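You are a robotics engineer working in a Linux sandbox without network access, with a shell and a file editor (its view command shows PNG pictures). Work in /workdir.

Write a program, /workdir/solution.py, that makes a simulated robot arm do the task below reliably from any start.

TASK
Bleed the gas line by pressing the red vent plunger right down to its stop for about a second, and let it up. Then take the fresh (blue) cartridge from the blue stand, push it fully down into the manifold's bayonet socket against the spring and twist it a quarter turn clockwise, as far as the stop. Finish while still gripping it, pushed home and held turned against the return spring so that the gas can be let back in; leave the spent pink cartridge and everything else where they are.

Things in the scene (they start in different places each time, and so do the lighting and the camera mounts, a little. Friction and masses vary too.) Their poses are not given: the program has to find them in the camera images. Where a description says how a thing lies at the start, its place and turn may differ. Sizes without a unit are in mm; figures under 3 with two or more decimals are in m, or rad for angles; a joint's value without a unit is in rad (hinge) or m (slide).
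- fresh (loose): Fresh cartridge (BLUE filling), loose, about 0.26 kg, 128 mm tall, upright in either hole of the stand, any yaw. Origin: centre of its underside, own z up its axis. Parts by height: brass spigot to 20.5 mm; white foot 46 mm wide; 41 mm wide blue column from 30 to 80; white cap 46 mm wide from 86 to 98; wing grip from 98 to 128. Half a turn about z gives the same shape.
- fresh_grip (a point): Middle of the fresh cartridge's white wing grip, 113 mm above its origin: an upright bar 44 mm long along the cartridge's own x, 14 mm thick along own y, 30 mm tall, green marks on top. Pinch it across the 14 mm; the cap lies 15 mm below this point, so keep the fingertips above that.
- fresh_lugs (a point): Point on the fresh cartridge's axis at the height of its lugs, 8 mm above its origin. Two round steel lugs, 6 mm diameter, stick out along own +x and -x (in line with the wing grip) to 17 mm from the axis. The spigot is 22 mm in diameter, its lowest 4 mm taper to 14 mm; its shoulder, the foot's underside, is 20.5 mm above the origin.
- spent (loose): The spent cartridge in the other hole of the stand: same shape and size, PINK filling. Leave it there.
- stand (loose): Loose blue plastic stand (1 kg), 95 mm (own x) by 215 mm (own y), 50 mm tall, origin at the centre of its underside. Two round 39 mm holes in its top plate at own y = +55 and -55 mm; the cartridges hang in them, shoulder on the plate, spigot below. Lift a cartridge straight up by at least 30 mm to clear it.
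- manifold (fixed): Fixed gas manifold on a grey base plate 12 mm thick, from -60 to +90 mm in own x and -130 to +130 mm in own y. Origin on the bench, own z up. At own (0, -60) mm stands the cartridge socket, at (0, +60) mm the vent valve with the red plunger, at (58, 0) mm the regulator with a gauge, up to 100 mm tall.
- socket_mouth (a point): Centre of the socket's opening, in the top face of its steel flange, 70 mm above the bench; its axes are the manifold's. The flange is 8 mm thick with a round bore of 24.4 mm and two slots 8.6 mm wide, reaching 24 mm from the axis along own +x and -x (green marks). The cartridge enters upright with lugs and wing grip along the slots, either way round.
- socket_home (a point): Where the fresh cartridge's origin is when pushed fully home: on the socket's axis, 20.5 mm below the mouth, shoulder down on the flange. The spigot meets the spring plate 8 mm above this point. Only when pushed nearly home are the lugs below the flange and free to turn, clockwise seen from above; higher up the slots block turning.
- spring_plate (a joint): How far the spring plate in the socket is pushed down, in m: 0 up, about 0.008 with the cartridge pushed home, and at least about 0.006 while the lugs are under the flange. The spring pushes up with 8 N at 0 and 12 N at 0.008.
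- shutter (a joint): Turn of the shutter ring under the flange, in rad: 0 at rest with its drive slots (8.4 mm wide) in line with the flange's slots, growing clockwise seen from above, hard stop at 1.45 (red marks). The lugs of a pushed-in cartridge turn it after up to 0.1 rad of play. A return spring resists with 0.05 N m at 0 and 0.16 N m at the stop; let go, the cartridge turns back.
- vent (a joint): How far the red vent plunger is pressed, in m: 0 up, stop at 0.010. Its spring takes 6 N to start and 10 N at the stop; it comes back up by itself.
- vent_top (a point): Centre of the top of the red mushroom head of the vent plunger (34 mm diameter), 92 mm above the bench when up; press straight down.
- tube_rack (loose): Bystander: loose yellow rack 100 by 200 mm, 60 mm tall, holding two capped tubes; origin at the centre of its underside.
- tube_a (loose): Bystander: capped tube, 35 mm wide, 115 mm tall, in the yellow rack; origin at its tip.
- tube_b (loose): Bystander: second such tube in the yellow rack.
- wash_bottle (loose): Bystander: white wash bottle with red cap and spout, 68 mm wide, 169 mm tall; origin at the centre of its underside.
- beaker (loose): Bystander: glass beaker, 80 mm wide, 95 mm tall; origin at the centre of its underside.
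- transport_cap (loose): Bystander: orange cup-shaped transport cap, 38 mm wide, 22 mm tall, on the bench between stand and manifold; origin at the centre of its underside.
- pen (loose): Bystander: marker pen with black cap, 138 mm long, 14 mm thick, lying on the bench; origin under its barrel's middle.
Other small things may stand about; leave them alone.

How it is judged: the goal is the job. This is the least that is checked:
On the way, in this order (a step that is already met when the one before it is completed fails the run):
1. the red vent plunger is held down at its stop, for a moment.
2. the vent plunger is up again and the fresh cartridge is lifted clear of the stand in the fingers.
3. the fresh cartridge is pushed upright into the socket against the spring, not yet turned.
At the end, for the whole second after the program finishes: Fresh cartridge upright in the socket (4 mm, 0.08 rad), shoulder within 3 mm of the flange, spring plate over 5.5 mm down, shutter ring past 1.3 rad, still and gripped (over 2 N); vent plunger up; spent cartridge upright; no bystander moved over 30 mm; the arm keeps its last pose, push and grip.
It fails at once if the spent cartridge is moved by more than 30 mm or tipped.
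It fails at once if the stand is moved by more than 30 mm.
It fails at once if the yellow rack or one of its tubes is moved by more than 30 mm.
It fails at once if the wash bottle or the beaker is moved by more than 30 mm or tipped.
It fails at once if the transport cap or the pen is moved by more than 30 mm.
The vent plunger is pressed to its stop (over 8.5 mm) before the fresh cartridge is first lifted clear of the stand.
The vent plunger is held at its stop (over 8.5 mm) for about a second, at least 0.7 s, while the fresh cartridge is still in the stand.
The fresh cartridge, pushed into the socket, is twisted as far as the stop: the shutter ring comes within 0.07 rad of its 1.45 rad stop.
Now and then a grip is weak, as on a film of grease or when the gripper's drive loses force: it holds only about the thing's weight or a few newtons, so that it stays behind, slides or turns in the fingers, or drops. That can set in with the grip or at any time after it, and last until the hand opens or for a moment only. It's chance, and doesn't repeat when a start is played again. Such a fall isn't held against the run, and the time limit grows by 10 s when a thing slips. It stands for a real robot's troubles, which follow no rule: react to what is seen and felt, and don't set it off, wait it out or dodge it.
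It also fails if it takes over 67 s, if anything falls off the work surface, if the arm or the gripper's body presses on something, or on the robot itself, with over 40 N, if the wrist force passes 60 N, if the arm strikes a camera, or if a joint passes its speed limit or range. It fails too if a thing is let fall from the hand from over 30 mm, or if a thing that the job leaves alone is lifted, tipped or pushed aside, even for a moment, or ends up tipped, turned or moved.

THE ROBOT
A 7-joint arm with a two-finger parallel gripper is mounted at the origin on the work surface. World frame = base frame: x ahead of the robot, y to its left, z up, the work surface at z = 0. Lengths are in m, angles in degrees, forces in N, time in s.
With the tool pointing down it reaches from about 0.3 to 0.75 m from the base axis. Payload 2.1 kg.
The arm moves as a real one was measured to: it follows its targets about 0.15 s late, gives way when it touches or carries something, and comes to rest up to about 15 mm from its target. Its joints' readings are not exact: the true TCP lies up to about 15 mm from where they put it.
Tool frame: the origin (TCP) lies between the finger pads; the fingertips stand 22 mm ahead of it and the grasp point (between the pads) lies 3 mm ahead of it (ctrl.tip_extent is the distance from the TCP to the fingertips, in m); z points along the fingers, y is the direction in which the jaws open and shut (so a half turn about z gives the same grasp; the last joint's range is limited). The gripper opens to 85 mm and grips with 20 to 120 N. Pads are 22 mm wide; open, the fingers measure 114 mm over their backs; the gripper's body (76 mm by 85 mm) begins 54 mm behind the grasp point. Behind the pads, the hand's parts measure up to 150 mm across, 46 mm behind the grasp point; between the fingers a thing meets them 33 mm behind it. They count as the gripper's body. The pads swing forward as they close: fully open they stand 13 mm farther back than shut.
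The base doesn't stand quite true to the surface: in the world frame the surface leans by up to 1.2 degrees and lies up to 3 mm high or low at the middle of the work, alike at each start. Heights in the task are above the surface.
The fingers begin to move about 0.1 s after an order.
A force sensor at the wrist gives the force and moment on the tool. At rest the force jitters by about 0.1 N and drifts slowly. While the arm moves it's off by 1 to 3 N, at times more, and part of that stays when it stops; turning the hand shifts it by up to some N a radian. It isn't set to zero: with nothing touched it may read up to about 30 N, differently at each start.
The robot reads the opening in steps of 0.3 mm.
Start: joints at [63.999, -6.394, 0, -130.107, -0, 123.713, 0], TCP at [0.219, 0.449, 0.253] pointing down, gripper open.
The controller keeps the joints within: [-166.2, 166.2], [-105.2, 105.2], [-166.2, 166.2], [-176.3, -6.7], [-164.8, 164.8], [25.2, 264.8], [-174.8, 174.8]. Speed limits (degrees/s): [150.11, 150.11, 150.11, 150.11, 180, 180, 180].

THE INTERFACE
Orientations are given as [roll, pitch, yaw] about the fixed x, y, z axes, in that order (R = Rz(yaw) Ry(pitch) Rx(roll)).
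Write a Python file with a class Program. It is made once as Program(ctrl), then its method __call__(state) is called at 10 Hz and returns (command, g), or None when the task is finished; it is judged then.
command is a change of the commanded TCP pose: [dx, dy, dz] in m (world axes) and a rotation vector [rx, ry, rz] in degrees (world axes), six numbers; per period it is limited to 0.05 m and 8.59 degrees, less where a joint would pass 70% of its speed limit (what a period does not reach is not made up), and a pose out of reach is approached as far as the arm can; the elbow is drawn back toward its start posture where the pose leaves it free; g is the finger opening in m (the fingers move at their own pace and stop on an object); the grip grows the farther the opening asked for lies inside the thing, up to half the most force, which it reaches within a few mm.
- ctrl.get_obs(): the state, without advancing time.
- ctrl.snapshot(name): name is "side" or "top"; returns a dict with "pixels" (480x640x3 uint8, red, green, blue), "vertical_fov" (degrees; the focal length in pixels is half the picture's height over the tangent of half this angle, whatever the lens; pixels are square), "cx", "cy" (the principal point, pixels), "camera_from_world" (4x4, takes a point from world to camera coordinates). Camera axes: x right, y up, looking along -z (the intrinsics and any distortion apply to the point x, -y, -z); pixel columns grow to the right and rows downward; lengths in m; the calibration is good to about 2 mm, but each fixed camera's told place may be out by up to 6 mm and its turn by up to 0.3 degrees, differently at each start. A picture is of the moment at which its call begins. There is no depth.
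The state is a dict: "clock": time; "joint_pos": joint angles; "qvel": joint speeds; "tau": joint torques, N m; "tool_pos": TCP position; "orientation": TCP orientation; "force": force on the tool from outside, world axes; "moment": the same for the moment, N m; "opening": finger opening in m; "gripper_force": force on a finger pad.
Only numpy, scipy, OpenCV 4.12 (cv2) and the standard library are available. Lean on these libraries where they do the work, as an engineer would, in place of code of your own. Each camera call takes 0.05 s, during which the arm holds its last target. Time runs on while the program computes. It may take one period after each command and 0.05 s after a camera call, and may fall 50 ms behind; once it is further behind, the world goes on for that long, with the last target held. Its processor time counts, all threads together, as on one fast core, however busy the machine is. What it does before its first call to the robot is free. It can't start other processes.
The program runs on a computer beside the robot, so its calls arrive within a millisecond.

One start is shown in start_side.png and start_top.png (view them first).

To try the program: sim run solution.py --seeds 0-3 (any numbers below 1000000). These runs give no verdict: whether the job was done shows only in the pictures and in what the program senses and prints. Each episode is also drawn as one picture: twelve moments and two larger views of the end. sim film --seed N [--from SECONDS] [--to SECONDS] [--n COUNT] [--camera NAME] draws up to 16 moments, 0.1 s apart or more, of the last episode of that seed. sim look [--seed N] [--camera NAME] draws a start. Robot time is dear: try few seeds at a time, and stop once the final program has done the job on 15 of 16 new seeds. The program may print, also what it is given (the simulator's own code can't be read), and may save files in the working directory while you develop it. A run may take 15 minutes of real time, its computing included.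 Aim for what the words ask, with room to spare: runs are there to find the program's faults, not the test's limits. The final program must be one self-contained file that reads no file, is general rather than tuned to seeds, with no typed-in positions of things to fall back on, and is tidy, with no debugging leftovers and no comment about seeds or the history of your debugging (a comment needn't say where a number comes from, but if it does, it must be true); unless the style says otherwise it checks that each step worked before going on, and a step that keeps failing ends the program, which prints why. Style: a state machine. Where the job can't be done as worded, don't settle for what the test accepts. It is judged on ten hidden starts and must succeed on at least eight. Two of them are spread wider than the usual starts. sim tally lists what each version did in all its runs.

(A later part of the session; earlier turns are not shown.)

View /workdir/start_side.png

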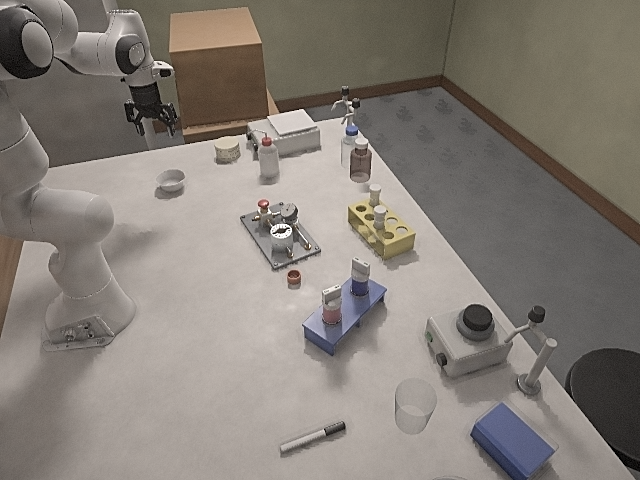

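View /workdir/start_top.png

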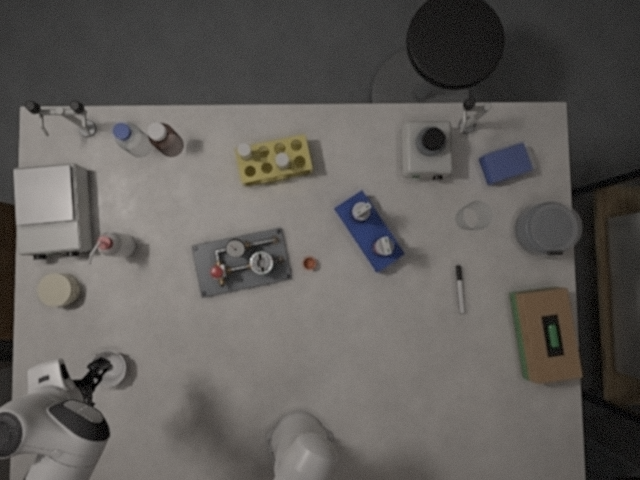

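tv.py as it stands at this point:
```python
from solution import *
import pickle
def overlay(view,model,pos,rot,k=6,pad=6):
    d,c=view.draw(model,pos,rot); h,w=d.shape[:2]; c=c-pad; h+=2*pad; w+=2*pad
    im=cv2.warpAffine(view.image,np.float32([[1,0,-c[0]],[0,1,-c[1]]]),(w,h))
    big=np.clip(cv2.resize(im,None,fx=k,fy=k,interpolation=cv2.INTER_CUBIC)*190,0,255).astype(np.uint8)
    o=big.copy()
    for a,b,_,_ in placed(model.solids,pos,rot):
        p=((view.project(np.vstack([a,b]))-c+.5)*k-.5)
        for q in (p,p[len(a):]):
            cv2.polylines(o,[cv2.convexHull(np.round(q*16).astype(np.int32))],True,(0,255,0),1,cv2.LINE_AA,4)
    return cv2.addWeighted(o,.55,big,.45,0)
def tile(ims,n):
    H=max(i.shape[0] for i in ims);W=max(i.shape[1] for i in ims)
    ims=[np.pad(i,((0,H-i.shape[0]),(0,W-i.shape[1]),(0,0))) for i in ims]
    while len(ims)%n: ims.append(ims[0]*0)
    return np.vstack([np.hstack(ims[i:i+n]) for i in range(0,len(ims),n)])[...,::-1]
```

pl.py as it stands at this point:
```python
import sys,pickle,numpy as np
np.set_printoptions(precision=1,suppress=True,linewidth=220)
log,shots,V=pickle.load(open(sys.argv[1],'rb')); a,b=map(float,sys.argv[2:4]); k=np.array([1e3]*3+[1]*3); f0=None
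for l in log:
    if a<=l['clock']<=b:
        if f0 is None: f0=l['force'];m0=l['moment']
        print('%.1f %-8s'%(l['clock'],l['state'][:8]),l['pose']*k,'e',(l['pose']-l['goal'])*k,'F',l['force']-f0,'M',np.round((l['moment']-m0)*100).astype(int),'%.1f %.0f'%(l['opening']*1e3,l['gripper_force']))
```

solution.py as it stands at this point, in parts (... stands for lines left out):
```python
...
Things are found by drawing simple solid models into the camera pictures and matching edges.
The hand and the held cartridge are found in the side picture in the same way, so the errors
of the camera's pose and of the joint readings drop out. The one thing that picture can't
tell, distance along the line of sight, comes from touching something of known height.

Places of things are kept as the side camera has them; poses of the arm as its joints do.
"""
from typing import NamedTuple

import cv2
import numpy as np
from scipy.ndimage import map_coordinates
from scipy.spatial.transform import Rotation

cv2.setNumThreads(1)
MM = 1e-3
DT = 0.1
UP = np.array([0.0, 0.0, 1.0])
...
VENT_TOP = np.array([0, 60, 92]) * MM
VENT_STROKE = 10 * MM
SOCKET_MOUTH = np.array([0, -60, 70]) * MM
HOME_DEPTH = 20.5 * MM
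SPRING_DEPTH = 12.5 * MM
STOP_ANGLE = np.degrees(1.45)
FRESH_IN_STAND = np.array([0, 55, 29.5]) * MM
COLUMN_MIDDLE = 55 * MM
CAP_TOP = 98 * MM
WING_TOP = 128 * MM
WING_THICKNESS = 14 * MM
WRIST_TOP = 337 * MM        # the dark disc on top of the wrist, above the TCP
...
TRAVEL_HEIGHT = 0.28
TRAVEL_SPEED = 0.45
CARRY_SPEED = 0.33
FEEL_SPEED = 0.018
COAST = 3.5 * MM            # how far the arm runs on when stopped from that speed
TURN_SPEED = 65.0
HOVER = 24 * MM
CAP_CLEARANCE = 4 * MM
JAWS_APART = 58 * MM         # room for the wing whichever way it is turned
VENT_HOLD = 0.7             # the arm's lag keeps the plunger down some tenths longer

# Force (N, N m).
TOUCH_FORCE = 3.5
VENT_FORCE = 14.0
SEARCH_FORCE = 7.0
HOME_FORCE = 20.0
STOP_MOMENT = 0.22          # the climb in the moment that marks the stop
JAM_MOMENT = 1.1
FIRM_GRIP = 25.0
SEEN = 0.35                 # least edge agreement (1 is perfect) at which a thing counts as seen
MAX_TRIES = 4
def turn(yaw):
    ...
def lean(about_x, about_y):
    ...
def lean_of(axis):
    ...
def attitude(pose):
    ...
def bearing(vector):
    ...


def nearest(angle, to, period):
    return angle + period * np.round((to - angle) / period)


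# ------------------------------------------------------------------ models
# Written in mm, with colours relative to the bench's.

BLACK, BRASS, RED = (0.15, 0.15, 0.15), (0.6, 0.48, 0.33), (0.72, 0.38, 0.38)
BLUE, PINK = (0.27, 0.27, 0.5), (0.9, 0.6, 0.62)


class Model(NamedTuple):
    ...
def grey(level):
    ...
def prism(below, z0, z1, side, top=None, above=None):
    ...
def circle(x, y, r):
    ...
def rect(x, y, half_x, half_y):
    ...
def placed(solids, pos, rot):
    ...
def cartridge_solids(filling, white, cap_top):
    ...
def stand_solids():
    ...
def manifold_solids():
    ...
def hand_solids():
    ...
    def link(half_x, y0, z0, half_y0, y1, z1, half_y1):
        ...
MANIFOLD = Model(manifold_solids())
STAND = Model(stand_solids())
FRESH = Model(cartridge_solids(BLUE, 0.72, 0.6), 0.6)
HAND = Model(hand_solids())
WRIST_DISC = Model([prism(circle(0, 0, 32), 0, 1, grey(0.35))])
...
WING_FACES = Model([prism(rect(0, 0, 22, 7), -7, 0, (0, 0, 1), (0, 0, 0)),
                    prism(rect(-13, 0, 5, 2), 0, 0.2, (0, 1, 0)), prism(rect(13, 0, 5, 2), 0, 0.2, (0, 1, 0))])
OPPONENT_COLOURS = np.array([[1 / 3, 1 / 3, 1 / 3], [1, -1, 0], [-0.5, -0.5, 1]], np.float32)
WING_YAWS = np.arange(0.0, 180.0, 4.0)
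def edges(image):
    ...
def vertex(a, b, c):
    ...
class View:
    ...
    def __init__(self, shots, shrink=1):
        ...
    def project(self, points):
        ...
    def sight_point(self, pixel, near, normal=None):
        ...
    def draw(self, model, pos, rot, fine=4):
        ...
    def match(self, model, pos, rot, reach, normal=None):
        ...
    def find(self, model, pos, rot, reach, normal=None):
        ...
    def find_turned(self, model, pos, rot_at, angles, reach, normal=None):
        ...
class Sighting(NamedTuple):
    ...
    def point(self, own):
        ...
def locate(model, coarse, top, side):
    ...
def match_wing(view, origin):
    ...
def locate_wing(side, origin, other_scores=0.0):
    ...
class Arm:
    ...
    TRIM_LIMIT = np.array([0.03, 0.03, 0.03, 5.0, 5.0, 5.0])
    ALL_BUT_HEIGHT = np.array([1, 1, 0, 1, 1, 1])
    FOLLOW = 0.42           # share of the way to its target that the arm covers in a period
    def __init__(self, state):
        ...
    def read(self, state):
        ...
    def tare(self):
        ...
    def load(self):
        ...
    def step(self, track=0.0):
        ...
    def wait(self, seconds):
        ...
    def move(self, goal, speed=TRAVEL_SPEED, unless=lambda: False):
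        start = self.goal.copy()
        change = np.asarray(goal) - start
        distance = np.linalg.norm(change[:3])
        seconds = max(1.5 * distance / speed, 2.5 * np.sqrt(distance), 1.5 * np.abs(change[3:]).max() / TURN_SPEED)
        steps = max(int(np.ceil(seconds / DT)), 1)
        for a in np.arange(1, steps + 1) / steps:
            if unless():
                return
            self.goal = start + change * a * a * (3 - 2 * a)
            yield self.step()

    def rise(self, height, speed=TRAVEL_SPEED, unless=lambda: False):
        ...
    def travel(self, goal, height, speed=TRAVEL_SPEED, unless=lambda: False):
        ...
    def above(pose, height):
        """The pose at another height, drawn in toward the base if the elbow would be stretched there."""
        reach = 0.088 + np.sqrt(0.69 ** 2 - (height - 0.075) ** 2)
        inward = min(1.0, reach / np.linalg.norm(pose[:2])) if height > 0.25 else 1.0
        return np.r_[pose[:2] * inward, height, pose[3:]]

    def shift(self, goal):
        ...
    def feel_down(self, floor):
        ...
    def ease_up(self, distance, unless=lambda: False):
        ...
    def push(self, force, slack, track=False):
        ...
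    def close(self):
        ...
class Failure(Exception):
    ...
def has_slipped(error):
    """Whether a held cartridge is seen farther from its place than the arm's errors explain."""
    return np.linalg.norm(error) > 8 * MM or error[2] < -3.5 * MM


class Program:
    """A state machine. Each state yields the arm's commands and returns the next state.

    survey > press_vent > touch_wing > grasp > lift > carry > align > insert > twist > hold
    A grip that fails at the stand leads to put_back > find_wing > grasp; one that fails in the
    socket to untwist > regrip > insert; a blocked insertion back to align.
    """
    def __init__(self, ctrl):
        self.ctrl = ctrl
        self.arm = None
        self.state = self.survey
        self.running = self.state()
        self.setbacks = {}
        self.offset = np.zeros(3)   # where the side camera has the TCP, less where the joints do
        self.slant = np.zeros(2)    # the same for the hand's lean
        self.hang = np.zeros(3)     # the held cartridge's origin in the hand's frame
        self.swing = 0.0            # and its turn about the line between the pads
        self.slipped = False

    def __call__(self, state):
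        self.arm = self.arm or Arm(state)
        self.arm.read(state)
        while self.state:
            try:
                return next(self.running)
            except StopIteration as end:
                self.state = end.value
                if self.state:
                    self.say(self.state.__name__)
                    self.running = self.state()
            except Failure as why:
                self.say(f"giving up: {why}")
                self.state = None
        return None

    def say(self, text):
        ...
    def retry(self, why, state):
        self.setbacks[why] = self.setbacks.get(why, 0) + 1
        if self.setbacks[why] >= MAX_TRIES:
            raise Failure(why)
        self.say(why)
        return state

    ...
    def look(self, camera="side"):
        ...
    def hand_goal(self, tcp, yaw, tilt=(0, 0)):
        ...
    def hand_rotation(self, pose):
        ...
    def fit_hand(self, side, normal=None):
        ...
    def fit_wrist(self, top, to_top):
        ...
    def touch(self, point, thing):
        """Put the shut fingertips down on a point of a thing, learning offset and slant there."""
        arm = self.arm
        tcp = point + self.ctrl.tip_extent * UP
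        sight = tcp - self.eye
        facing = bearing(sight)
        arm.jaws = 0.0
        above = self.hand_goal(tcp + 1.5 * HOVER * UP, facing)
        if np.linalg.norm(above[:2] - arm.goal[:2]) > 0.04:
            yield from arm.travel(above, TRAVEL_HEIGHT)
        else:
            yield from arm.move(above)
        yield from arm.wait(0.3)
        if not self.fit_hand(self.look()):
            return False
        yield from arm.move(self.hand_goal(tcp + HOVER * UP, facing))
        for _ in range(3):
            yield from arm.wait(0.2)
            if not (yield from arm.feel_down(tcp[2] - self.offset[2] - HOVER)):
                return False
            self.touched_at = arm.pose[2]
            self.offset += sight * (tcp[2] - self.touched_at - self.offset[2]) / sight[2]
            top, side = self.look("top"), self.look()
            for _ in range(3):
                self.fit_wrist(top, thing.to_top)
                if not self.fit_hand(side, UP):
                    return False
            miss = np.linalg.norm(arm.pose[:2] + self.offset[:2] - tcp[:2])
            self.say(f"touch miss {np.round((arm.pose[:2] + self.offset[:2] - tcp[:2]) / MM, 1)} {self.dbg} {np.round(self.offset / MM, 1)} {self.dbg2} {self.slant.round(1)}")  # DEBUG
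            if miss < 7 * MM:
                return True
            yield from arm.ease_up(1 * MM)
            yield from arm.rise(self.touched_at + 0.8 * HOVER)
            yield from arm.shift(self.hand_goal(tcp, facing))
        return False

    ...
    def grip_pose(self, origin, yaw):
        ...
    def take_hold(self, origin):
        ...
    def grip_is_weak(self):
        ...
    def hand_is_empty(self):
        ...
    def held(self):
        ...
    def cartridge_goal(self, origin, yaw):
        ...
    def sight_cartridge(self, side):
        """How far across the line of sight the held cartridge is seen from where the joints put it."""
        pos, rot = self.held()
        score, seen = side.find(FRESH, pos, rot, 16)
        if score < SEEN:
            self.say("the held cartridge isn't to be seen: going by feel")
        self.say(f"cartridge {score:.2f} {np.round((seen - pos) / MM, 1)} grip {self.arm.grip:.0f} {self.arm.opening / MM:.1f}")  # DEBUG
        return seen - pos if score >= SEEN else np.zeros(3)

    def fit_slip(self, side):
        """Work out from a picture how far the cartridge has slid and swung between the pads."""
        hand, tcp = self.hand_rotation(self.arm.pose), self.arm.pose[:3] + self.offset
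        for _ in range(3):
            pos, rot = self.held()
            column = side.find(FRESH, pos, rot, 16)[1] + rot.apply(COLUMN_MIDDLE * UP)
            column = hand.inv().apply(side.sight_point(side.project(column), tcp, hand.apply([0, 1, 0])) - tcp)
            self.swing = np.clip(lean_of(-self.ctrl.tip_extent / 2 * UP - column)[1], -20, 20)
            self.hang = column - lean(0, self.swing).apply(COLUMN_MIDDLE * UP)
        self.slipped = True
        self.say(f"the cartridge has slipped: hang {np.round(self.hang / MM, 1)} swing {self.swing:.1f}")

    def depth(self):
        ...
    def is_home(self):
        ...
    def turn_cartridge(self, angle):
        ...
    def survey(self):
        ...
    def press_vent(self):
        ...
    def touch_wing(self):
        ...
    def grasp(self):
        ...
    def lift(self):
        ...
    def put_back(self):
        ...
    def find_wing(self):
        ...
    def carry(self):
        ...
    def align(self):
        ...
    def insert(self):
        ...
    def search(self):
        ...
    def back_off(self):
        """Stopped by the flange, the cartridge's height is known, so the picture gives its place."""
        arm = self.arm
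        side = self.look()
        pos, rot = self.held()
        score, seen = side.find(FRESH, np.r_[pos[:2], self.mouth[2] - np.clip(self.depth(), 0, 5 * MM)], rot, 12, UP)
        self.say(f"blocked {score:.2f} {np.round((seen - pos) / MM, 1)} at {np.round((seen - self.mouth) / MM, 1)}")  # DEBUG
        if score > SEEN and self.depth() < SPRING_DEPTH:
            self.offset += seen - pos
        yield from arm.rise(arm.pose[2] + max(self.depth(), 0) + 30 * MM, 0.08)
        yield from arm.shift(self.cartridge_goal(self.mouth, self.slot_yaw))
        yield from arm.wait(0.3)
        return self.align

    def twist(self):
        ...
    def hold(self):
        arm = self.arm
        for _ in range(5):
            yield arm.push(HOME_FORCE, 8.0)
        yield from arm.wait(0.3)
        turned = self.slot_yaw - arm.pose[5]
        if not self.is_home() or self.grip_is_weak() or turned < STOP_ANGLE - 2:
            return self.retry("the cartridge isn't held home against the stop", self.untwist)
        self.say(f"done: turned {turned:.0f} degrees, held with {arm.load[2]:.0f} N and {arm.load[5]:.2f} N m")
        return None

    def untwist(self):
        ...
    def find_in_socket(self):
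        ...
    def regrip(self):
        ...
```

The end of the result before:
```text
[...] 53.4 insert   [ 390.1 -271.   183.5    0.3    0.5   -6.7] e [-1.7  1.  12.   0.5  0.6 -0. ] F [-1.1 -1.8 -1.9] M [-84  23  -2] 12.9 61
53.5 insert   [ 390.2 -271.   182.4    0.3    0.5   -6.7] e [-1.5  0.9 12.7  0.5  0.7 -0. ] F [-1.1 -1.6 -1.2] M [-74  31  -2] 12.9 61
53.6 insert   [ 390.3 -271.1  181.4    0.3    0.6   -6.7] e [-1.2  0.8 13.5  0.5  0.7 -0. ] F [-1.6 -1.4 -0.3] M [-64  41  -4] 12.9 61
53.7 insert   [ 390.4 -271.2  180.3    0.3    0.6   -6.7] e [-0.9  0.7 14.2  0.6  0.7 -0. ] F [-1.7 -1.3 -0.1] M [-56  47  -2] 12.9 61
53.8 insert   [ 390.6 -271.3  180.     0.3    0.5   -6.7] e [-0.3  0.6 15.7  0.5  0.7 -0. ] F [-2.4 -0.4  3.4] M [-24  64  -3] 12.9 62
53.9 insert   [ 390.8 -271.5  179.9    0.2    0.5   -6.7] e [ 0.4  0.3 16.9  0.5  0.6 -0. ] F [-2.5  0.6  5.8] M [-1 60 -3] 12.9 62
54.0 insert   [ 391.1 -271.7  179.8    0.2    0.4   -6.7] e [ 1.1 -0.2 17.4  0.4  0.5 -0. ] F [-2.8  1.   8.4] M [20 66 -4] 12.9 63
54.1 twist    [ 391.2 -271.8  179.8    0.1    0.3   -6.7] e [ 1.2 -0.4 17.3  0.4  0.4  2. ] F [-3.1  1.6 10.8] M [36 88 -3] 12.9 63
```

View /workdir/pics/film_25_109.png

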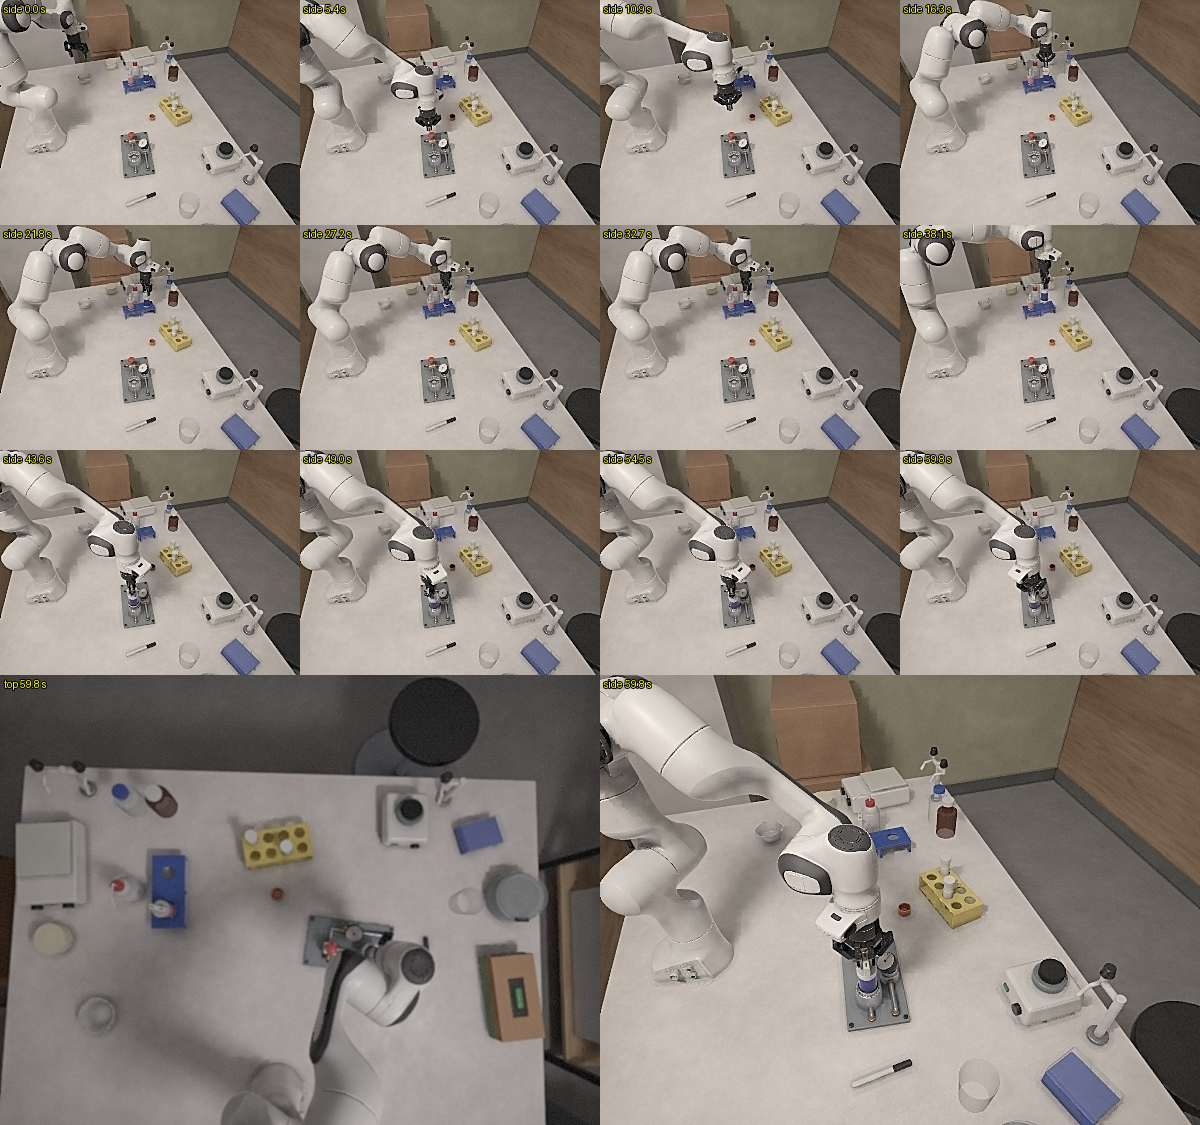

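```bash
cd /workdir && python3 - <<'E'
from tv import *
d=pickle.load(open('data/start_01.pkl','rb'));O=pickle.load(open('data/orig.pkl','rb'))
R=[]
for s in range(148):
    c=dict(d['top'][0]); c['pixels']=cv2.imread(f'looks/{s}_top.png')[...,::-1]; v=View([c]); im=cv2.GaussianBlur(v.image,(0,0),1)
    red=(im[...,0]>1.7*im[...,1])&(im[...,0]>1.5*im[...,2])&(im[...,0]>.5)
    h=O[s][0]+O[s][1]; vv,uu=np.nonzero(red); best=1
    for a,b in zip(uu,vv):
        p=v.sight_point(np.array([a,b]),np.array([0,0,.16]),UP)
        if p[1]>h[1]+0.03: best=min(best,np.linalg.norm(p[:2]-h[:2]))
    R.append(best)
R=np.array(R); i=np.argsort(R)[:12]; print(i,R[i].round(3))
ims=[]
for s in i:
    c=dict(d['top'][0]); c['pixels']=cv2.imread(f'looks/{s}_top.png')[...,::-1]; v=View([c]); p=v.project(O[s][0]+O[s][1]+.128*UP).astype(int)
    ims.append(cv2.resize(np.pad(c['pixels'],((60,60),(60,60),(0,0)))[p[1]+10:p[1]+110,p[0]:p[0]+100],None,fx=3,fy=3,interpolation=cv2.INTER_CUBIC))
cv2.imwrite('pics/b.png',tile(ims,4))
E
```

View /workdir/pics/b.png

```text
[101  58 109  27  22  74 134  16  28 118   2  64] [0.092 0.097 0.102 0.104 0.106 0.116 0.133 0.144 0.146 0.153 0.153 0.155]
```

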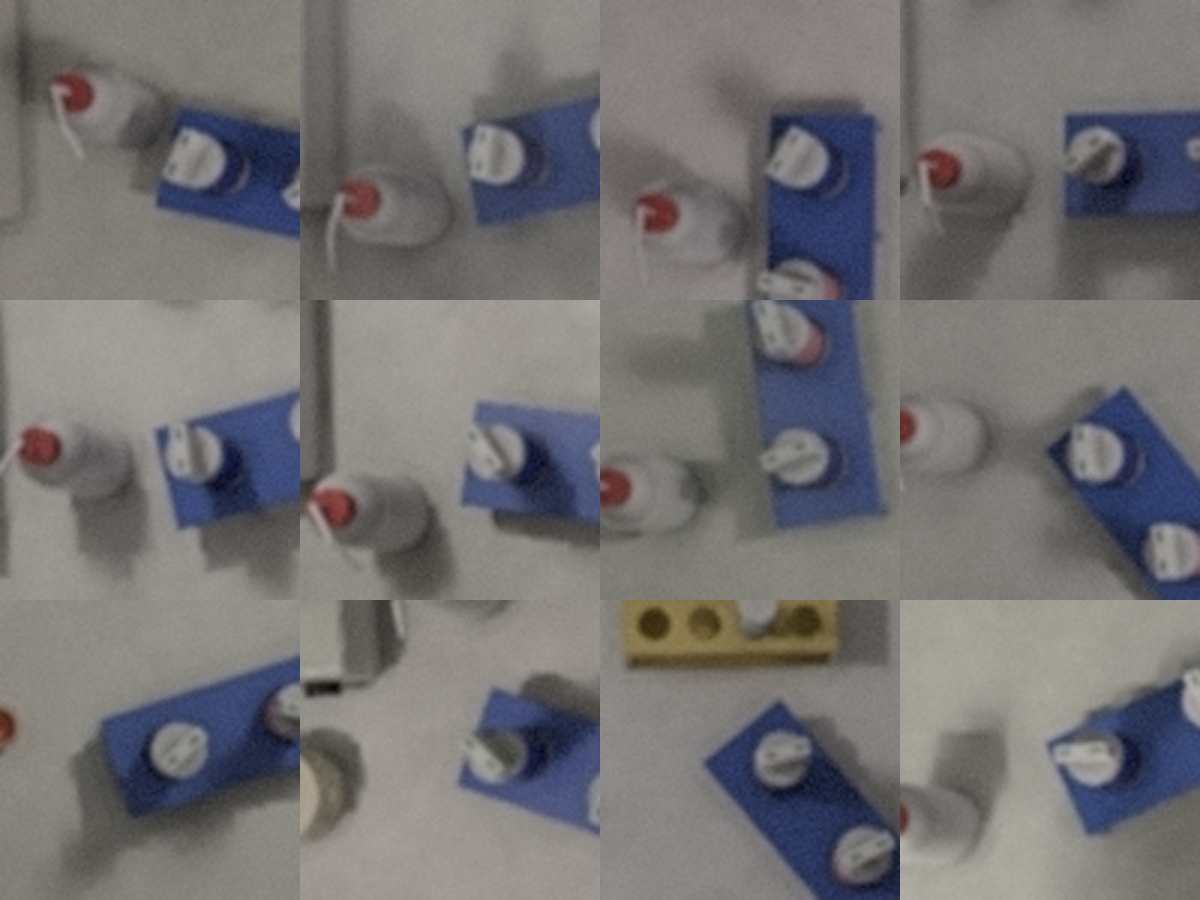

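```bash
cd /workdir && python3 pl.py data/run_1265312.pkl 30.8 36;  python3 pl.py data/run_5410089.pkl 36.8 40
```

```text
30.9 twist    [ 416.  -246.8  179.8   -0.6    0.     3.5] e [ 1.   0.  17.8 -0.1 -0.3  2. ] F [0. 0. 0.] M [0 0 0] 12.9 62
31.0 twist    [ 416.  -246.8  179.8   -0.7    0.     3.5] e [ 1.   0.1 18.1 -0.1 -0.3  4. ] F [0.1 0.1 0.2] M [1 1 2] 12.9 62
31.1 twist    [ 416.  -247.   179.8   -0.6   -0.1    3.3] e [ 1.  -0.1 18.2 -0.  -0.4  5.9] F [0.  0.1 0.9] M [-1  4  1] 12.9 62
31.2 twist    [ 416.1 -247.6  179.8   -0.5   -0.2    2.5] e [ 1.  -0.7 18.4  0.1 -0.6  7. ] F [ 0.4 -0.2  0.8] M [  7 -10   5] 12.9 62
31.3 twist    [ 416.1 -247.6  179.8   -0.5   -0.2    1.1] e [ 1.1 -0.7 18.3  0.1 -0.6  7.6] F [-0.6 -0.   1.7] M [5 9 9] 12.9 63
31.4 twist    [ 416.2 -247.5  179.8   -0.5   -0.2   -0.7] e [ 1.2 -0.4 18.2  0.1 -0.6 10.3] F [-0.6  1.2  1.7] M [19 12 12] 12.9 63
31.5 twist    [ 416.4 -247.2  179.8   -0.5   -0.2   -2.6] e [ 1.3 -0.1 18.1  0.1 -0.6 12.9] F [-0.8  0.5  1.7] M [12 20 15] 12.9 63
31.6 twist    [ 416.4 -247.1  179.8   -0.5   -0.2   -5.6] e [ 1.4  0.  17.7  0.1 -0.6 14.4] F [-0.9  0.7  2.6] M [27 31 17] 12.9 63
31.7 twist    [ 416.5 -247.   179.8   -0.5   -0.2   -9.6] e [ 1.5  0.2 17.2  0.1 -0.6 15. ] F [-1.4  1.7  3.3] M [40 45 19] 12.9 63
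31.8 twist    [ 416.6 -246.9  179.8   -0.5   -0.2  -13.8] e [ 1.6  0.4 16.6  0.1 -0.6 15.2] F [-1.7  2.2  3.8] M [51 62 19] 12.9 63
31.9 twist    [ 416.6 -246.7  179.8   -0.5   -0.2  -18.2] e [ 1.7  0.5 15.8  0.1 -0.6 15.3] F [-2.   1.6  4.7] M [63 77 21] 12.9 63
32.0 twist    [ 416.7 -246.6  179.8   -0.5   -0.2  -22.7] e [ 1.9  0.5 14.8  0.  -0.6 15.4] F [-2.1  3.3  5. ] M [74 91 20] 12.9 63
32.1 twist    [ 416.8 -246.6  179.9   -0.5   -0.2  -27.1] e [ 2.2  0.5 14.1  0.  -0.6 15.4] F [-2.7  2.8  4.4] M [85 99 20] 12.9 63
32.2 twist    [ 416.8 -246.5  179.9   -0.5   -0.2  -31.6] e [ 2.6  0.4 13.5  0.  -0.6 15.4] F [-3.1  3.4  3.8] M [ 89 108  20] 12.9 63
32.3 twist    [ 416.9 -246.3  179.9   -0.5   -0.2  -36.1] e [ 2.7  0.3 13.   0.  -0.6 15.4] F [-2.1  3.4  3.4] M [ 90 100  19] 12.9 63
32.4 twist    [ 416.8 -246.2  180.    -0.5   -0.2  -40.6] e [ 2.8  0.3 12.9  0.  -0.6 15.4] F [-2.6  2.9  1.8] M [86 86 18] 12.9 63
32.5 twist    [ 416.9 -246.   180.    -0.5   -0.2  -45.1] e [ 3.1  0.3 12.7  0.  -0.6 15.4] F [-2.5  3.2  1.9] M [85 79 16] 12.9 63
32.6 twist    [ 416.9 -245.9  180.    -0.5   -0.2  -49.6] e [ 3.3  0.1 12.8  0.  -0.6 15.4] F [-2.4  3.9  1.3] M [85 71 15] 12.9 63
32.7 twist    [ 417.  -245.7  180.    -0.5   -0.2  -54.1] e [ 3.4 -0.  12.8  0.  -0.6 15.4] F [-1.9  3.7  1.3] M [83 61 12] 12.9 63
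32.8 twist    [ 417.1 -245.6  180.    -0.5   -0.2  -58.6] e [ 3.6 -0.1 12.9 -0.  -0.6 15.4] F [-1.7  3.6  0.9] M [76 53 11] 12.9 63
32.9 twist    [ 417.2 -245.4  180.    -0.6   -0.2  -63.1] e [ 3.7 -0.2 13.  -0.  -0.5 15.4] F [-0.8  3.5  0.8] M [70 42  9] 12.9 62
33.0 twist    [ 417.3 -245.3  180.    -0.6   -0.2  -67.6] e [ 3.8 -0.3 13.1 -0.  -0.5 11.8] F [-0.4  3.3  0.8] M [61 29  7] 12.9 62
33.1 twist    [ 417.3 -245.1  180.    -0.6   -0.2  -72. ] e [ 3.9 -0.3 13.4 -0.  -0.5  8.3] F [0.1 3.2 0.1] M [50 16  4] 12.9 62
33.2 twist    [ 417.4 -245.   180.    -0.6   -0.2  -75. ] e [ 4.  -0.2 13.8 -0.  -0.5  6.3] F [-0.1  2.2 -0.3] M [43  2  3] 12.9 62
33.3 twist    [ 417.4 -245.   180.    -0.6   -0.2  -76.6] e [ 4.  -0.3 14.2 -0.  -0.5  5.5] F [ 0.2  2.6 -0.4] M [43 -7  3] 12.9 62
33.4 twist    [ 417.4 -244.9  180.    -0.6   -0.2  -77.8] e [ 4.  -0.3 14.6 -0.  -0.5  5.2] F [ 0.7  2.3 -0.3] M [ 41 -16   3] 12.9 62
33.5 twist    [ 417.4 -244.9  180.    -0.6   -0.2  -78.8] e [ 4.  -0.2 14.9 -0.  -0.5  5.1] F [ 0.4  2.2 -0.1] M [ 38 -19   2] 12.9 62
33.6 twist    [ 417.4 -244.9  179.9   -0.6   -0.2  -79.8] e [ 4.1 -0.2 15.2 -0.  -0.5  5.1] F [0.7 2.  0.1] M [ 39 -25   1] 12.9 62
33.7 twist    [ 417.4 -244.8  179.9   -0.6   -0.2  -80.7] e [ 4.1 -0.2 15.6 -0.  -0.5  5.1] F [ 1.1  2.1 -0. ] M [ 36 -29   2] 12.9 62
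33.8 twist    [ 417.5 -244.8  179.9   -0.6   -0.2  -81.6] e [ 4.1 -0.2 15.8 -0.  -0.5  5.1] F [1.2 2.4 0.1] M [ 33 -34   0] 12.9 62
33.9 twist    [ 417.5 -244.8  179.9   -0.6   -0.2  -82.5] e [ 4.1 -0.2 16.1 -0.  -0.5  5.1] F [1.4 2.1 0.3] M [ 31 -39   0] 12.9 62
34.0 twist    [ 417.5 -244.8  179.9   -0.6   -0.2  -83.4] e [ 4.1 -0.2 16.3 -0.  -0.5  5.1] F [1.3 1.8 0.4] M [ 27 -45   1] 12.9 62
34.1 twist    [ 417.5 -244.7  179.9   -0.6   -0.2  -84.3] e [ 4.2 -0.1 16.6 -0.  -0.5  5.1] F [ 1.7  1.7 -0.1] M [ 26 -49   1] 12.9 62
34.2 twist    [ 417.5 -244.7  179.9   -0.6   -0.2  -85.2] e [ 4.2 -0.1 16.9 -0.  -0.5  5.1] F [1.8 1.9 0.4] M [ 25 -54   0] 12.9 62
34.3 twist    [ 417.5 -244.7  179.9   -0.6   -0.2  -86. ] e [ 4.2 -0.1 17.1 -0.  -0.5  5.1] F [1.7 1.7 0.3] M [ 21 -55   8] 12.9 63
34.4 twist    [ 417.5 -244.7  179.9   -0.6   -0.2  -86.8] e [ 4.2 -0.1 17.2 -0.  -0.5  5.3] F [1.9 2.1 0.9] M [ 21 -55  20] 12.9 63
34.5 hold     [ 417.6 -244.6  179.9   -0.6   -0.2  -87.4] e [ 4.3 -0.  17.3 -0.  -0.5  4.6] F [1.8 1.7 1. ] M [ 20 -55  30] 12.9 63
34.6 hold     [ 417.6 -244.6  179.9   -0.6   -0.2  -88. ] e [ 4.3  0.  17.3 -0.  -0.5  4. ] F [1.6 1.4 1.1] M [ 18 -54  41] 12.9 63
34.7 hold     [ 417.7 -244.6  179.9   -0.6   -0.2  -88.3] e [ 4.4  0.  17.3 -0.  -0.6  3.7] F [1.8 1.9 1.2] M [ 20 -54  44] 12.9 64
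34.8 hold     [ 417.7 -244.6  179.9   -0.6   -0.2  -88.4] e [ 4.4  0.  17.4 -0.  -0.6  3.6] F [1.9 1.9 1.2] M [ 21 -55  46] 12.9 64
34.9 hold     [ 417.7 -244.6  179.9   -0.6   -0.2  -88.5] e [ 4.4  0.  17.4 -0.  -0.6  3.6] F [1.9 1.8 1.1] M [ 21 -56  46] 12.9 64
35.0 hold     [ 417.7 -244.6  179.9   -0.6   -0.2  -88.5] e [ 4.4  0.  17.4 -0.  -0.6  3.6] F [2.  1.9 1.1] M [ 22 -54  44] 12.9 64
35.1 hold     [ 417.7 -244.6  179.9   -0.6   -0.2  -88.5] e [ 4.4  0.  17.4 -0.  -0.6  3.6] F [1.9 1.9 1.2] M [ 22 -54  45] 12.9 64
35.2 hold     [ 417.7 -244.6  179.9   -0.6   -0.2  -88.5] e [ 4.4  0.  17.4 -0.  -0.6  3.6] F [1.9 1.7 1.3] M [ 22 -55  46] 12.9 64
35.3          [ 417.7 -244.6  179.9   -0.6   -0.2  -88.5] e [ 4.4  0.  17.4 -0.  -0.6  3.6] F [1.9 1.8 1.2] M [ 21 -53  44] 12.9 64
36.8 twist    [ 601.5 -396.7  179.8   -1.5    0.2  -62.7] e [ 0.6  0.4 20.5 -0.7 -0.  13.9] F [0. 0. 0.] M [0 0 0] 12.9 62
36.9 twist    [ 601.6 -396.7  179.8   -1.5    0.2  -67.1] e [ 0.6  0.5 20.4 -0.7 -0.  13.9] F [-0.4  0.3  0.2] M [ 1 -1 -1] 12.9 62
37.0 twist    [ 601.6 -396.6  179.8   -1.5    0.3  -71.6] e [ 0.7  0.5 20.4 -0.7 -0.  10.3] F [-0.6 -0.3 -0.6] M [-1 -4 -1] 12.9 62
37.1 twist    [ 601.7 -396.5  179.8   -1.5    0.3  -76. ] e [ 0.7  0.6 20.3 -0.8  0.   6.8] F [-0.4 -0.2  0.4] M [  2 -10  -2] 12.9 62
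37.2 twist    [ 601.8 -396.4  179.8   -1.6    0.3  -78.9] e [ 0.8  0.7 20.4 -0.8  0.   4.8] F [-1.2 -0.3 -0.8] M [-10  -1  -3] 12.9 62
37.3 twist    [ 601.8 -396.5  179.8   -1.6    0.3  -80.6] e [ 0.8  0.7 20.5 -0.8  0.   4. ] F [-0.6 -0.7 -0.4] M [ -1 -10  -1] 12.9 62
37.4 twist    [ 601.8 -396.5  179.8   -1.6    0.3  -81.8] e [ 0.8  0.7 20.5 -0.8  0.   3.7] F [-0.2 -0.8 -0.3] M [  1 -12  -2] 12.9 62
37.5 twist    [ 601.8 -396.5  179.8   -1.6    0.3  -82.9] e [ 0.8  0.7 20.6 -0.8  0.   3.5] F [-0.6 -0.6 -0.6] M [  1 -13  -2] 12.9 62
37.6 twist    [ 601.9 -396.5  179.8   -1.6    0.3  -83.9] e [ 0.8  0.7 20.8 -0.8  0.   3.5] F [-0.4 -0.9 -0.9] M [  3 -14  -2] 12.9 62
37.7 twist    [ 601.9 -396.5  179.8   -1.6    0.3  -84.8] e [ 0.8  0.7 20.8 -0.8  0.   3.4] F [-0.5 -0.5 -0.3] M [  5 -14  -3] 12.9 62
37.8 twist    [ 601.9 -396.5  179.8   -1.6    0.3  -85.8] e [ 0.8  0.6 20.8 -0.8  0.   3.4] F [-0.3 -0.4 -0.1] M [  6 -13  -4] 12.9 62
37.9 twist    [ 601.9 -396.5  179.7   -1.6    0.3  -86.7] e [ 0.8  0.7 20.9 -0.8 -0.   3.3] F [-0.8 -0.5 -0.6] M [  0 -11  -3] 12.9 62
38.0 twist    [ 601.9 -396.4  179.7   -1.6    0.3  -87.6] e [ 0.9  0.7 20.8 -0.8 -0.   3.3] F [-0.5 -0.9 -0.1] M [-7 -8  2] 12.9 62
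38.1 twist    [ 602.  -396.4  179.7   -1.6    0.2  -88.4] e [ 0.9  0.8 20.8 -0.8 -0.   3.4] F [-0.6 -0.9 -0.1] M [-15  -2  15] 12.9 62
38.2 hold     [ 602.  -396.4  179.7   -1.5    0.2  -89.1] e [ 0.9  0.8 20.6 -0.8 -0.   2.7] F [-1.1 -0.8  0.5] M [-18   6  27] 12.9 62
38.3 hold     [ 602.1 -396.5  179.6   -1.5    0.2  -89.7] e [ 1.   0.7 20.  -0.7 -0.1  2.1] F [-1.5 -1.4  1.8] M [-17  18  39] 12.9 62
38.4 hold     [ 602.1 -396.5  179.6   -1.5    0.2  -90. ] e [ 1.   0.6 19.  -0.7 -0.1  1.8] F [-1.9 -0.8  3.4] M [-7 30 42] 12.9 63
38.5 hold     [ 602.1 -396.5  179.6   -1.5    0.2  -90.1] e [ 1.   0.6 18.3 -0.7 -0.1  1.7] F [-1.8 -0.9  2.7] M [-12  26  44] 12.9 63
38.6 hold     [ 602.1 -396.5  179.6   -1.5    0.2  -90.2] e [ 1.   0.6 17.8 -0.7 -0.1  1.7] F [-1.8 -1.   2.1] M [-13  21  44] 12.9 63
38.7 hold     [ 602.1 -396.5  179.6   -1.5    0.2  -90.2] e [ 1.   0.6 17.8 -0.7 -0.1  1.6] F [-1.7 -1.   1.5] M [-15  18  45] 12.9 63
38.8 hold     [ 602.1 -396.5  179.6   -1.5    0.2  -90.2] e [ 1.   0.6 17.8 -0.7 -0.1  1.6] F [-1.6 -1.   1.1] M [-17  17  43] 12.9 63
38.9 hold     [ 602.1 -396.6  179.6   -1.5    0.2  -90.2] e [ 1.   0.6 17.8 -0.7 -0.1  1.6] F [-1.7 -1.   1.1] M [-15  16  43] 12.9 63
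39.0          [ 602.2 -396.6  179.6   -1.5    0.2  -90.2] e [ 1.   0.6 17.8 -0.7 -0.1  1.6] F [-1.7 -1.3  0.9] M [-17  16  44] 12.9 63
```

```bash
cd /workdir && cp solution.py solution_dbg.py && sed -i '/# DEBUG/d' solution.py && python3 - <<'E'
s=open('solution.py').read()
def rep(a,b):
    global s
    assert s.count(a)==1,(a,s.count(a)); s=s.replace(a,b)
rep('''    A grip that fails at the stand leads to put_back > find_wing > grasp; one that fails in the
    socket to untwist > regrip > insert; a blocked insertion back to align.
''','''
    grip fails at the stand:        put_back > find_wing > grasp
    cartridge caught on the flange: search > insert, or else back_off > align
    cartridge falls into socket:    find_in_socket > regrip > insert
    grip fails in the twist:        untwist > regrip > insert

    A setback met MAX_TRIES times, or a cartridge that has fallen over, ends the program.
''')
rep('''        self.setbacks = {}
        self.offset = np.zeros(3)   # where the side camera has the TCP, less where the joints do
        self.slant = np.zeros(2)    # the same for the hand's lean
        self.hang = np.zeros(3)     # the held cartridge's origin in the hand's frame
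        self.swing = 0.0            # and its turn about the line between the pads
        self.slipped = False
''','''        self.setbacks = Counter()

        self.eye = None             # the side camera's place
        self.manifold = self.stand = None
        self.mouth = self.slot_yaw = None
        self.wing = self.wing_yaw = None
        self.fresh_score = None     # how well the cartridge is seen in the stand

        self.offset = np.zeros(3)   # where the side camera has the TCP, less where the joints do
        self.slant = np.zeros(2)    # the same for the hand's lean
        self.errors_at_manifold = None
        self.touched_at = None      # the TCP's height at the last touch
        self.grasp_pose = None

        self.hang = np.zeros(3)     # the held cartridge's origin in the hand's frame
        self.swing = 0.0            # and its turn about the line between the pads
        self.slipped = False
''')
rep("self.setbacks[why] = self.setbacks.get(why, 0) + 1","self.setbacks[why] += 1")
rep("from typing import NamedTuple\n","from collections import Counter\nfrom typing import NamedTuple\n")
rep('''        self.say(f"the cartridge has slipped: hang {np.round(self.hang / MM, 1)} swing {self.swing:.1f}")
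''','''        self.say("the cartridge has slipped in the fingers")
''')
rep('''        reach = 0.088 + np.sqrt(0.69 ** 2 - (height - 0.075) ** 2)
        inward = min(1.0, reach / np.linalg.norm(pose[:2])) if height > 0.25 else 1.0
''','''        inward = 1.0
        if height > 0.25:
            reach = 0.088 + np.sqrt(0.69 ** 2 - (height - 0.075) ** 2)  # a circle within the arm's reach
            inward = min(inward, reach / np.linalg.norm(pose[:2]))
''')
rep('''        seconds = max(1.5 * distance / speed, 2.5 * np.sqrt(distance), 1.5 * np.abs(change[3:]).max() / TURN_SPEED)
''','''        angle = np.abs(change[3:]).max()
        seconds = max(1.5 * distance / speed, 1.5 * angle / TURN_SPEED, 2.5 * np.sqrt(distance))
''')
rep('''        score, seen = side.find(FRESH, np.r_[pos[:2], self.mouth[2] - np.clip(self.depth(), 0, 5 * MM)], rot, 12, UP)
''','''        on_flange = np.r_[pos[:2], self.mouth[2] - np.clip(self.depth(), 0, 5 * MM)]
        score, seen = side.find(FRESH, on_flange, rot, 12, UP)
''')
rep('''        arm = self.arm
        side = self.look()
        pos, rot = self.held()
        on_flange''','''        arm = self.arm
        side = self.look()
        pos, rot = self.held()
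        on_flange''')
rep('''            self.say("the held cartridge isn't to be seen: going by feel")
        return seen - pos if score >= SEEN else np.zeros(3)
''','''            self.say("the held cartridge isn't to be seen: going by feel")
            return np.zeros(3)
        return seen - pos
''')
rep('''        self.say(f"done: turned {turned:.0f} degrees, held with {arm.load[2]:.0f} N and {arm.load[5]:.2f} N m")
''','''        self.say(f"done: turned {turned:.0f} degrees to the stop, pushed home with {arm.load[2]:.0f} N")
''')
rep('''# Written in mm, with colours relative to the bench's.''','''# Written in mm, with colours relative to the bench's.''')
rep("JAWS_APART = 58 * MM         #","JAWS_APART = 58 * MM        #")
open('solution.py','w').write(s)
E
awk 'length>112{print FILENAME":"FNR": "length}' solution.py; python3 -m pyflakes solution.py 2>&1 | head; for n in $(grep -oE '^[A-Z_]+ =' solution.py | tr -d ' ='); do c=$(grep -cw $n solution.py); [ $c -lt 2 ] && echo unused $n; done; grep -n 'dbg\|DEBUG\|seed' solution.py; sim run solution.py --seeds 200-203 | grep -vE ' s  [a-z_]+$'
```

```text
seed 200: ran (36.88 s, 0.83 s of it while the program computed)
  peaks (forces smoothed over 0.04 s; joint_speed as a share of its limit): {'wrist_N': 20.97, 'joint_speed': 0.34}
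  printed:
      8.5 s  vent pressed 10.4 mm with 16 N
     35.5 s  done: turned 91 degrees to the stop, pushed home with 20 N
seed 201: ran (39.55 s, 0.9 s of it while the program computed)
  peaks (forces smoothed over 0.04 s; joint_speed as a share of its limit): {'wrist_N': 21.79, 'joint_speed': 0.34}
  printed:
     10.7 s  vent pressed 10.3 mm with 16 N
     38.2 s  done: turned 91 degrees to the stop, pushed home with 20 N
seed 202: ran (39.68 s, 0.83 s of it while the program computed)
  peaks (forces smoothed over 0.04 s; joint_speed as a share of its limit): {'wrist_N': 21.31, 'joint_speed': 0.34}
  printed:
     10.9 s  vent pressed 10.4 mm with 15 N
     38.3 s  done: turned 91 degrees to the stop, pushed home with 20 N
seed 203: ran (39.79 s, 0.94 s of it while the program computed)
  peaks (forces smoothed over 0.04 s; joint_speed as a share of its limit): {'wrist_N': 20.75, 'joint_speed': 0.42}
  printed:
     11.0 s  vent pressed 10.3 mm with 15 N
     38.4 s  done: turned 92 degrees to the stop, pushed home with 23 N
seed 200 drawn, picture: /workdir/pics/film_29_200.png
seed 201 drawn, picture: /workdir/pics/film_29_201.png
seed 202 drawn, picture: /workdir/pics/film_29_202.png
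seed 203 drawn, picture: /workdir/pics/film_29_203.png
4 run
```

View /workdir/pics/film_29_203.png

```bash
cd /workdir && sim run solution.py --seeds 204-207 | grep -vE ' s  [a-z_]+$'; sim tally | tail -2
```

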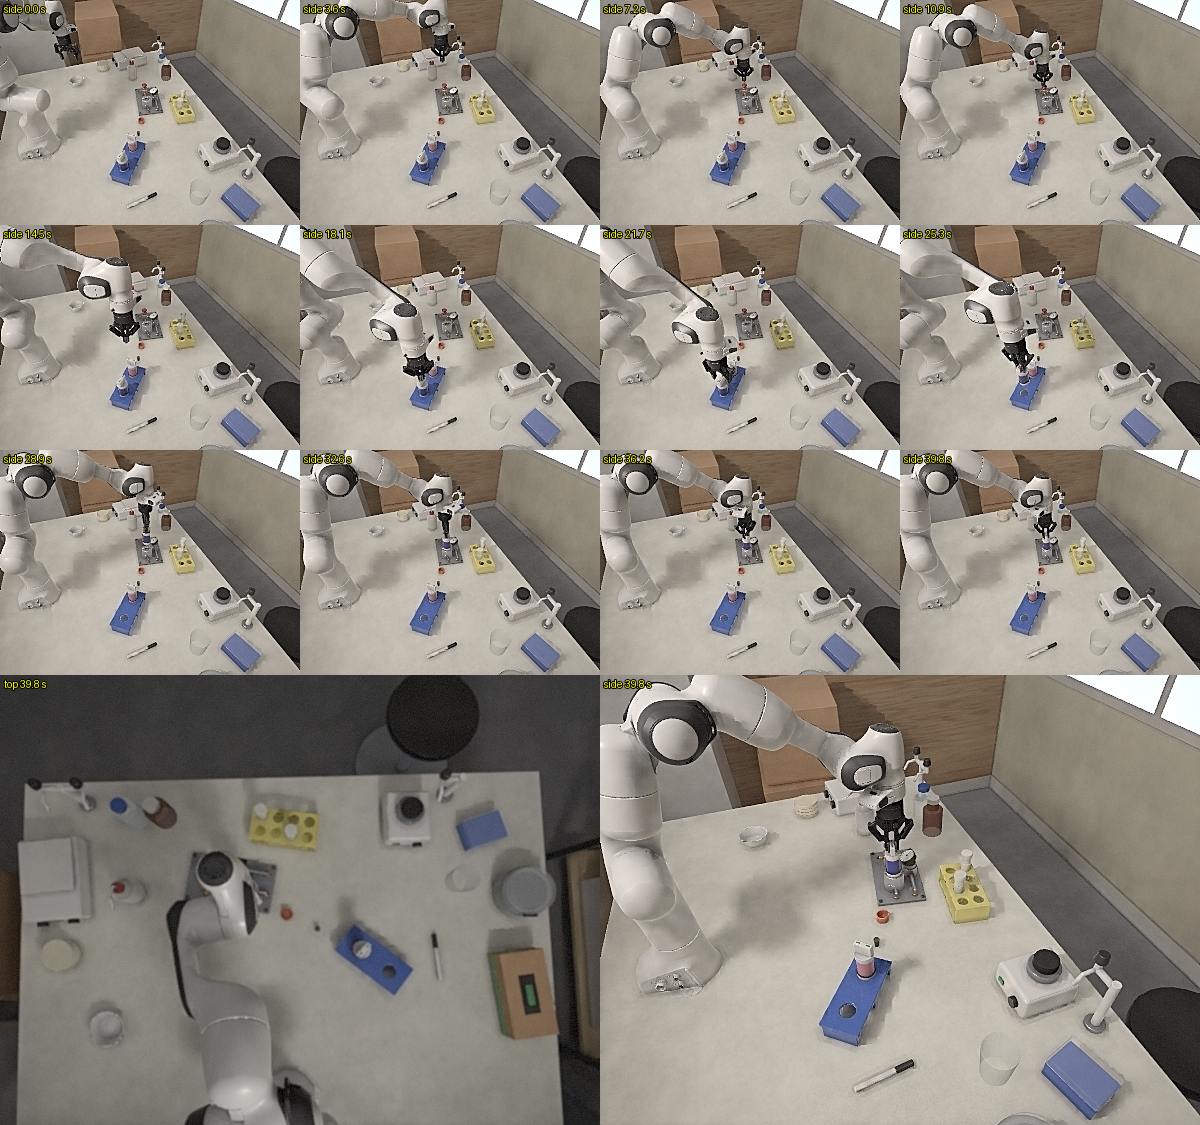

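```text
seed 204: ran (40.1 s, 0.9 s of it while the program computed)
  peaks (forces smoothed over 0.04 s; joint_speed as a share of its limit): {'wrist_N': 22.87, 'joint_speed': 0.52}
  printed:
      8.2 s  vent pressed 10.2 mm with 16 N
     24.9 s  the cartridge has slipped in the fingers
     29.4 s  the grip isn't fit for the twist
     38.8 s  done: turned 91 degrees to the stop, pushed home with 19 N
seed 205: ran (39.58 s, 0.82 s of it while the program computed)
  peaks (forces smoothed over 0.04 s; joint_speed as a share of its limit): {'wrist_N': 20.82, 'joint_speed': 0.35}
  printed:
     10.8 s  vent pressed 10.1 mm with 15 N
     38.2 s  done: turned 91 degrees to the stop, pushed home with 20 N
seed 206: ran (37.93 s, 0.78 s of it while the program computed)
  peaks (forces smoothed over 0.04 s; joint_speed as a share of its limit): {'wrist_N': 18.13, 'joint_speed': 0.48}
  printed:
     10.7 s  vent pressed 10.4 mm with 16 N
     36.6 s  done: turned 91 degrees to the stop, pushed home with 20 N
seed 207: ran (38.05 s, 0.8 s of it while the program computed)
  peaks (forces smoothed over 0.04 s; joint_speed as a share of its limit): {'wrist_N': 21.81, 'joint_speed': 0.4}
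  printed:
     10.4 s  vent pressed 10.1 mm with 16 N
     36.7 s  done: turned 91 degrees to the stop, pushed home with 19 N
seed 204 drawn, picture: /workdir/pics/film_33_204.png
seed 205 drawn, picture: /workdir/pics/film_33_205.png
seed 206 drawn, picture: /workdir/pics/film_33_206.png
seed 207 drawn, picture: /workdir/pics/film_33_207.png
4 run
version 11, dev.py: 1 runs, on seeds 109; peak wrist force 22 N, highest fall 0 mm, largest shift of a thing to be left alone 0 mm
version 12, solution.py as it stands: 8 runs, on seeds 200-207; peak wrist force 23 N, highest fall 0 mm, largest shift of a thing to be left alone 0 mm
```

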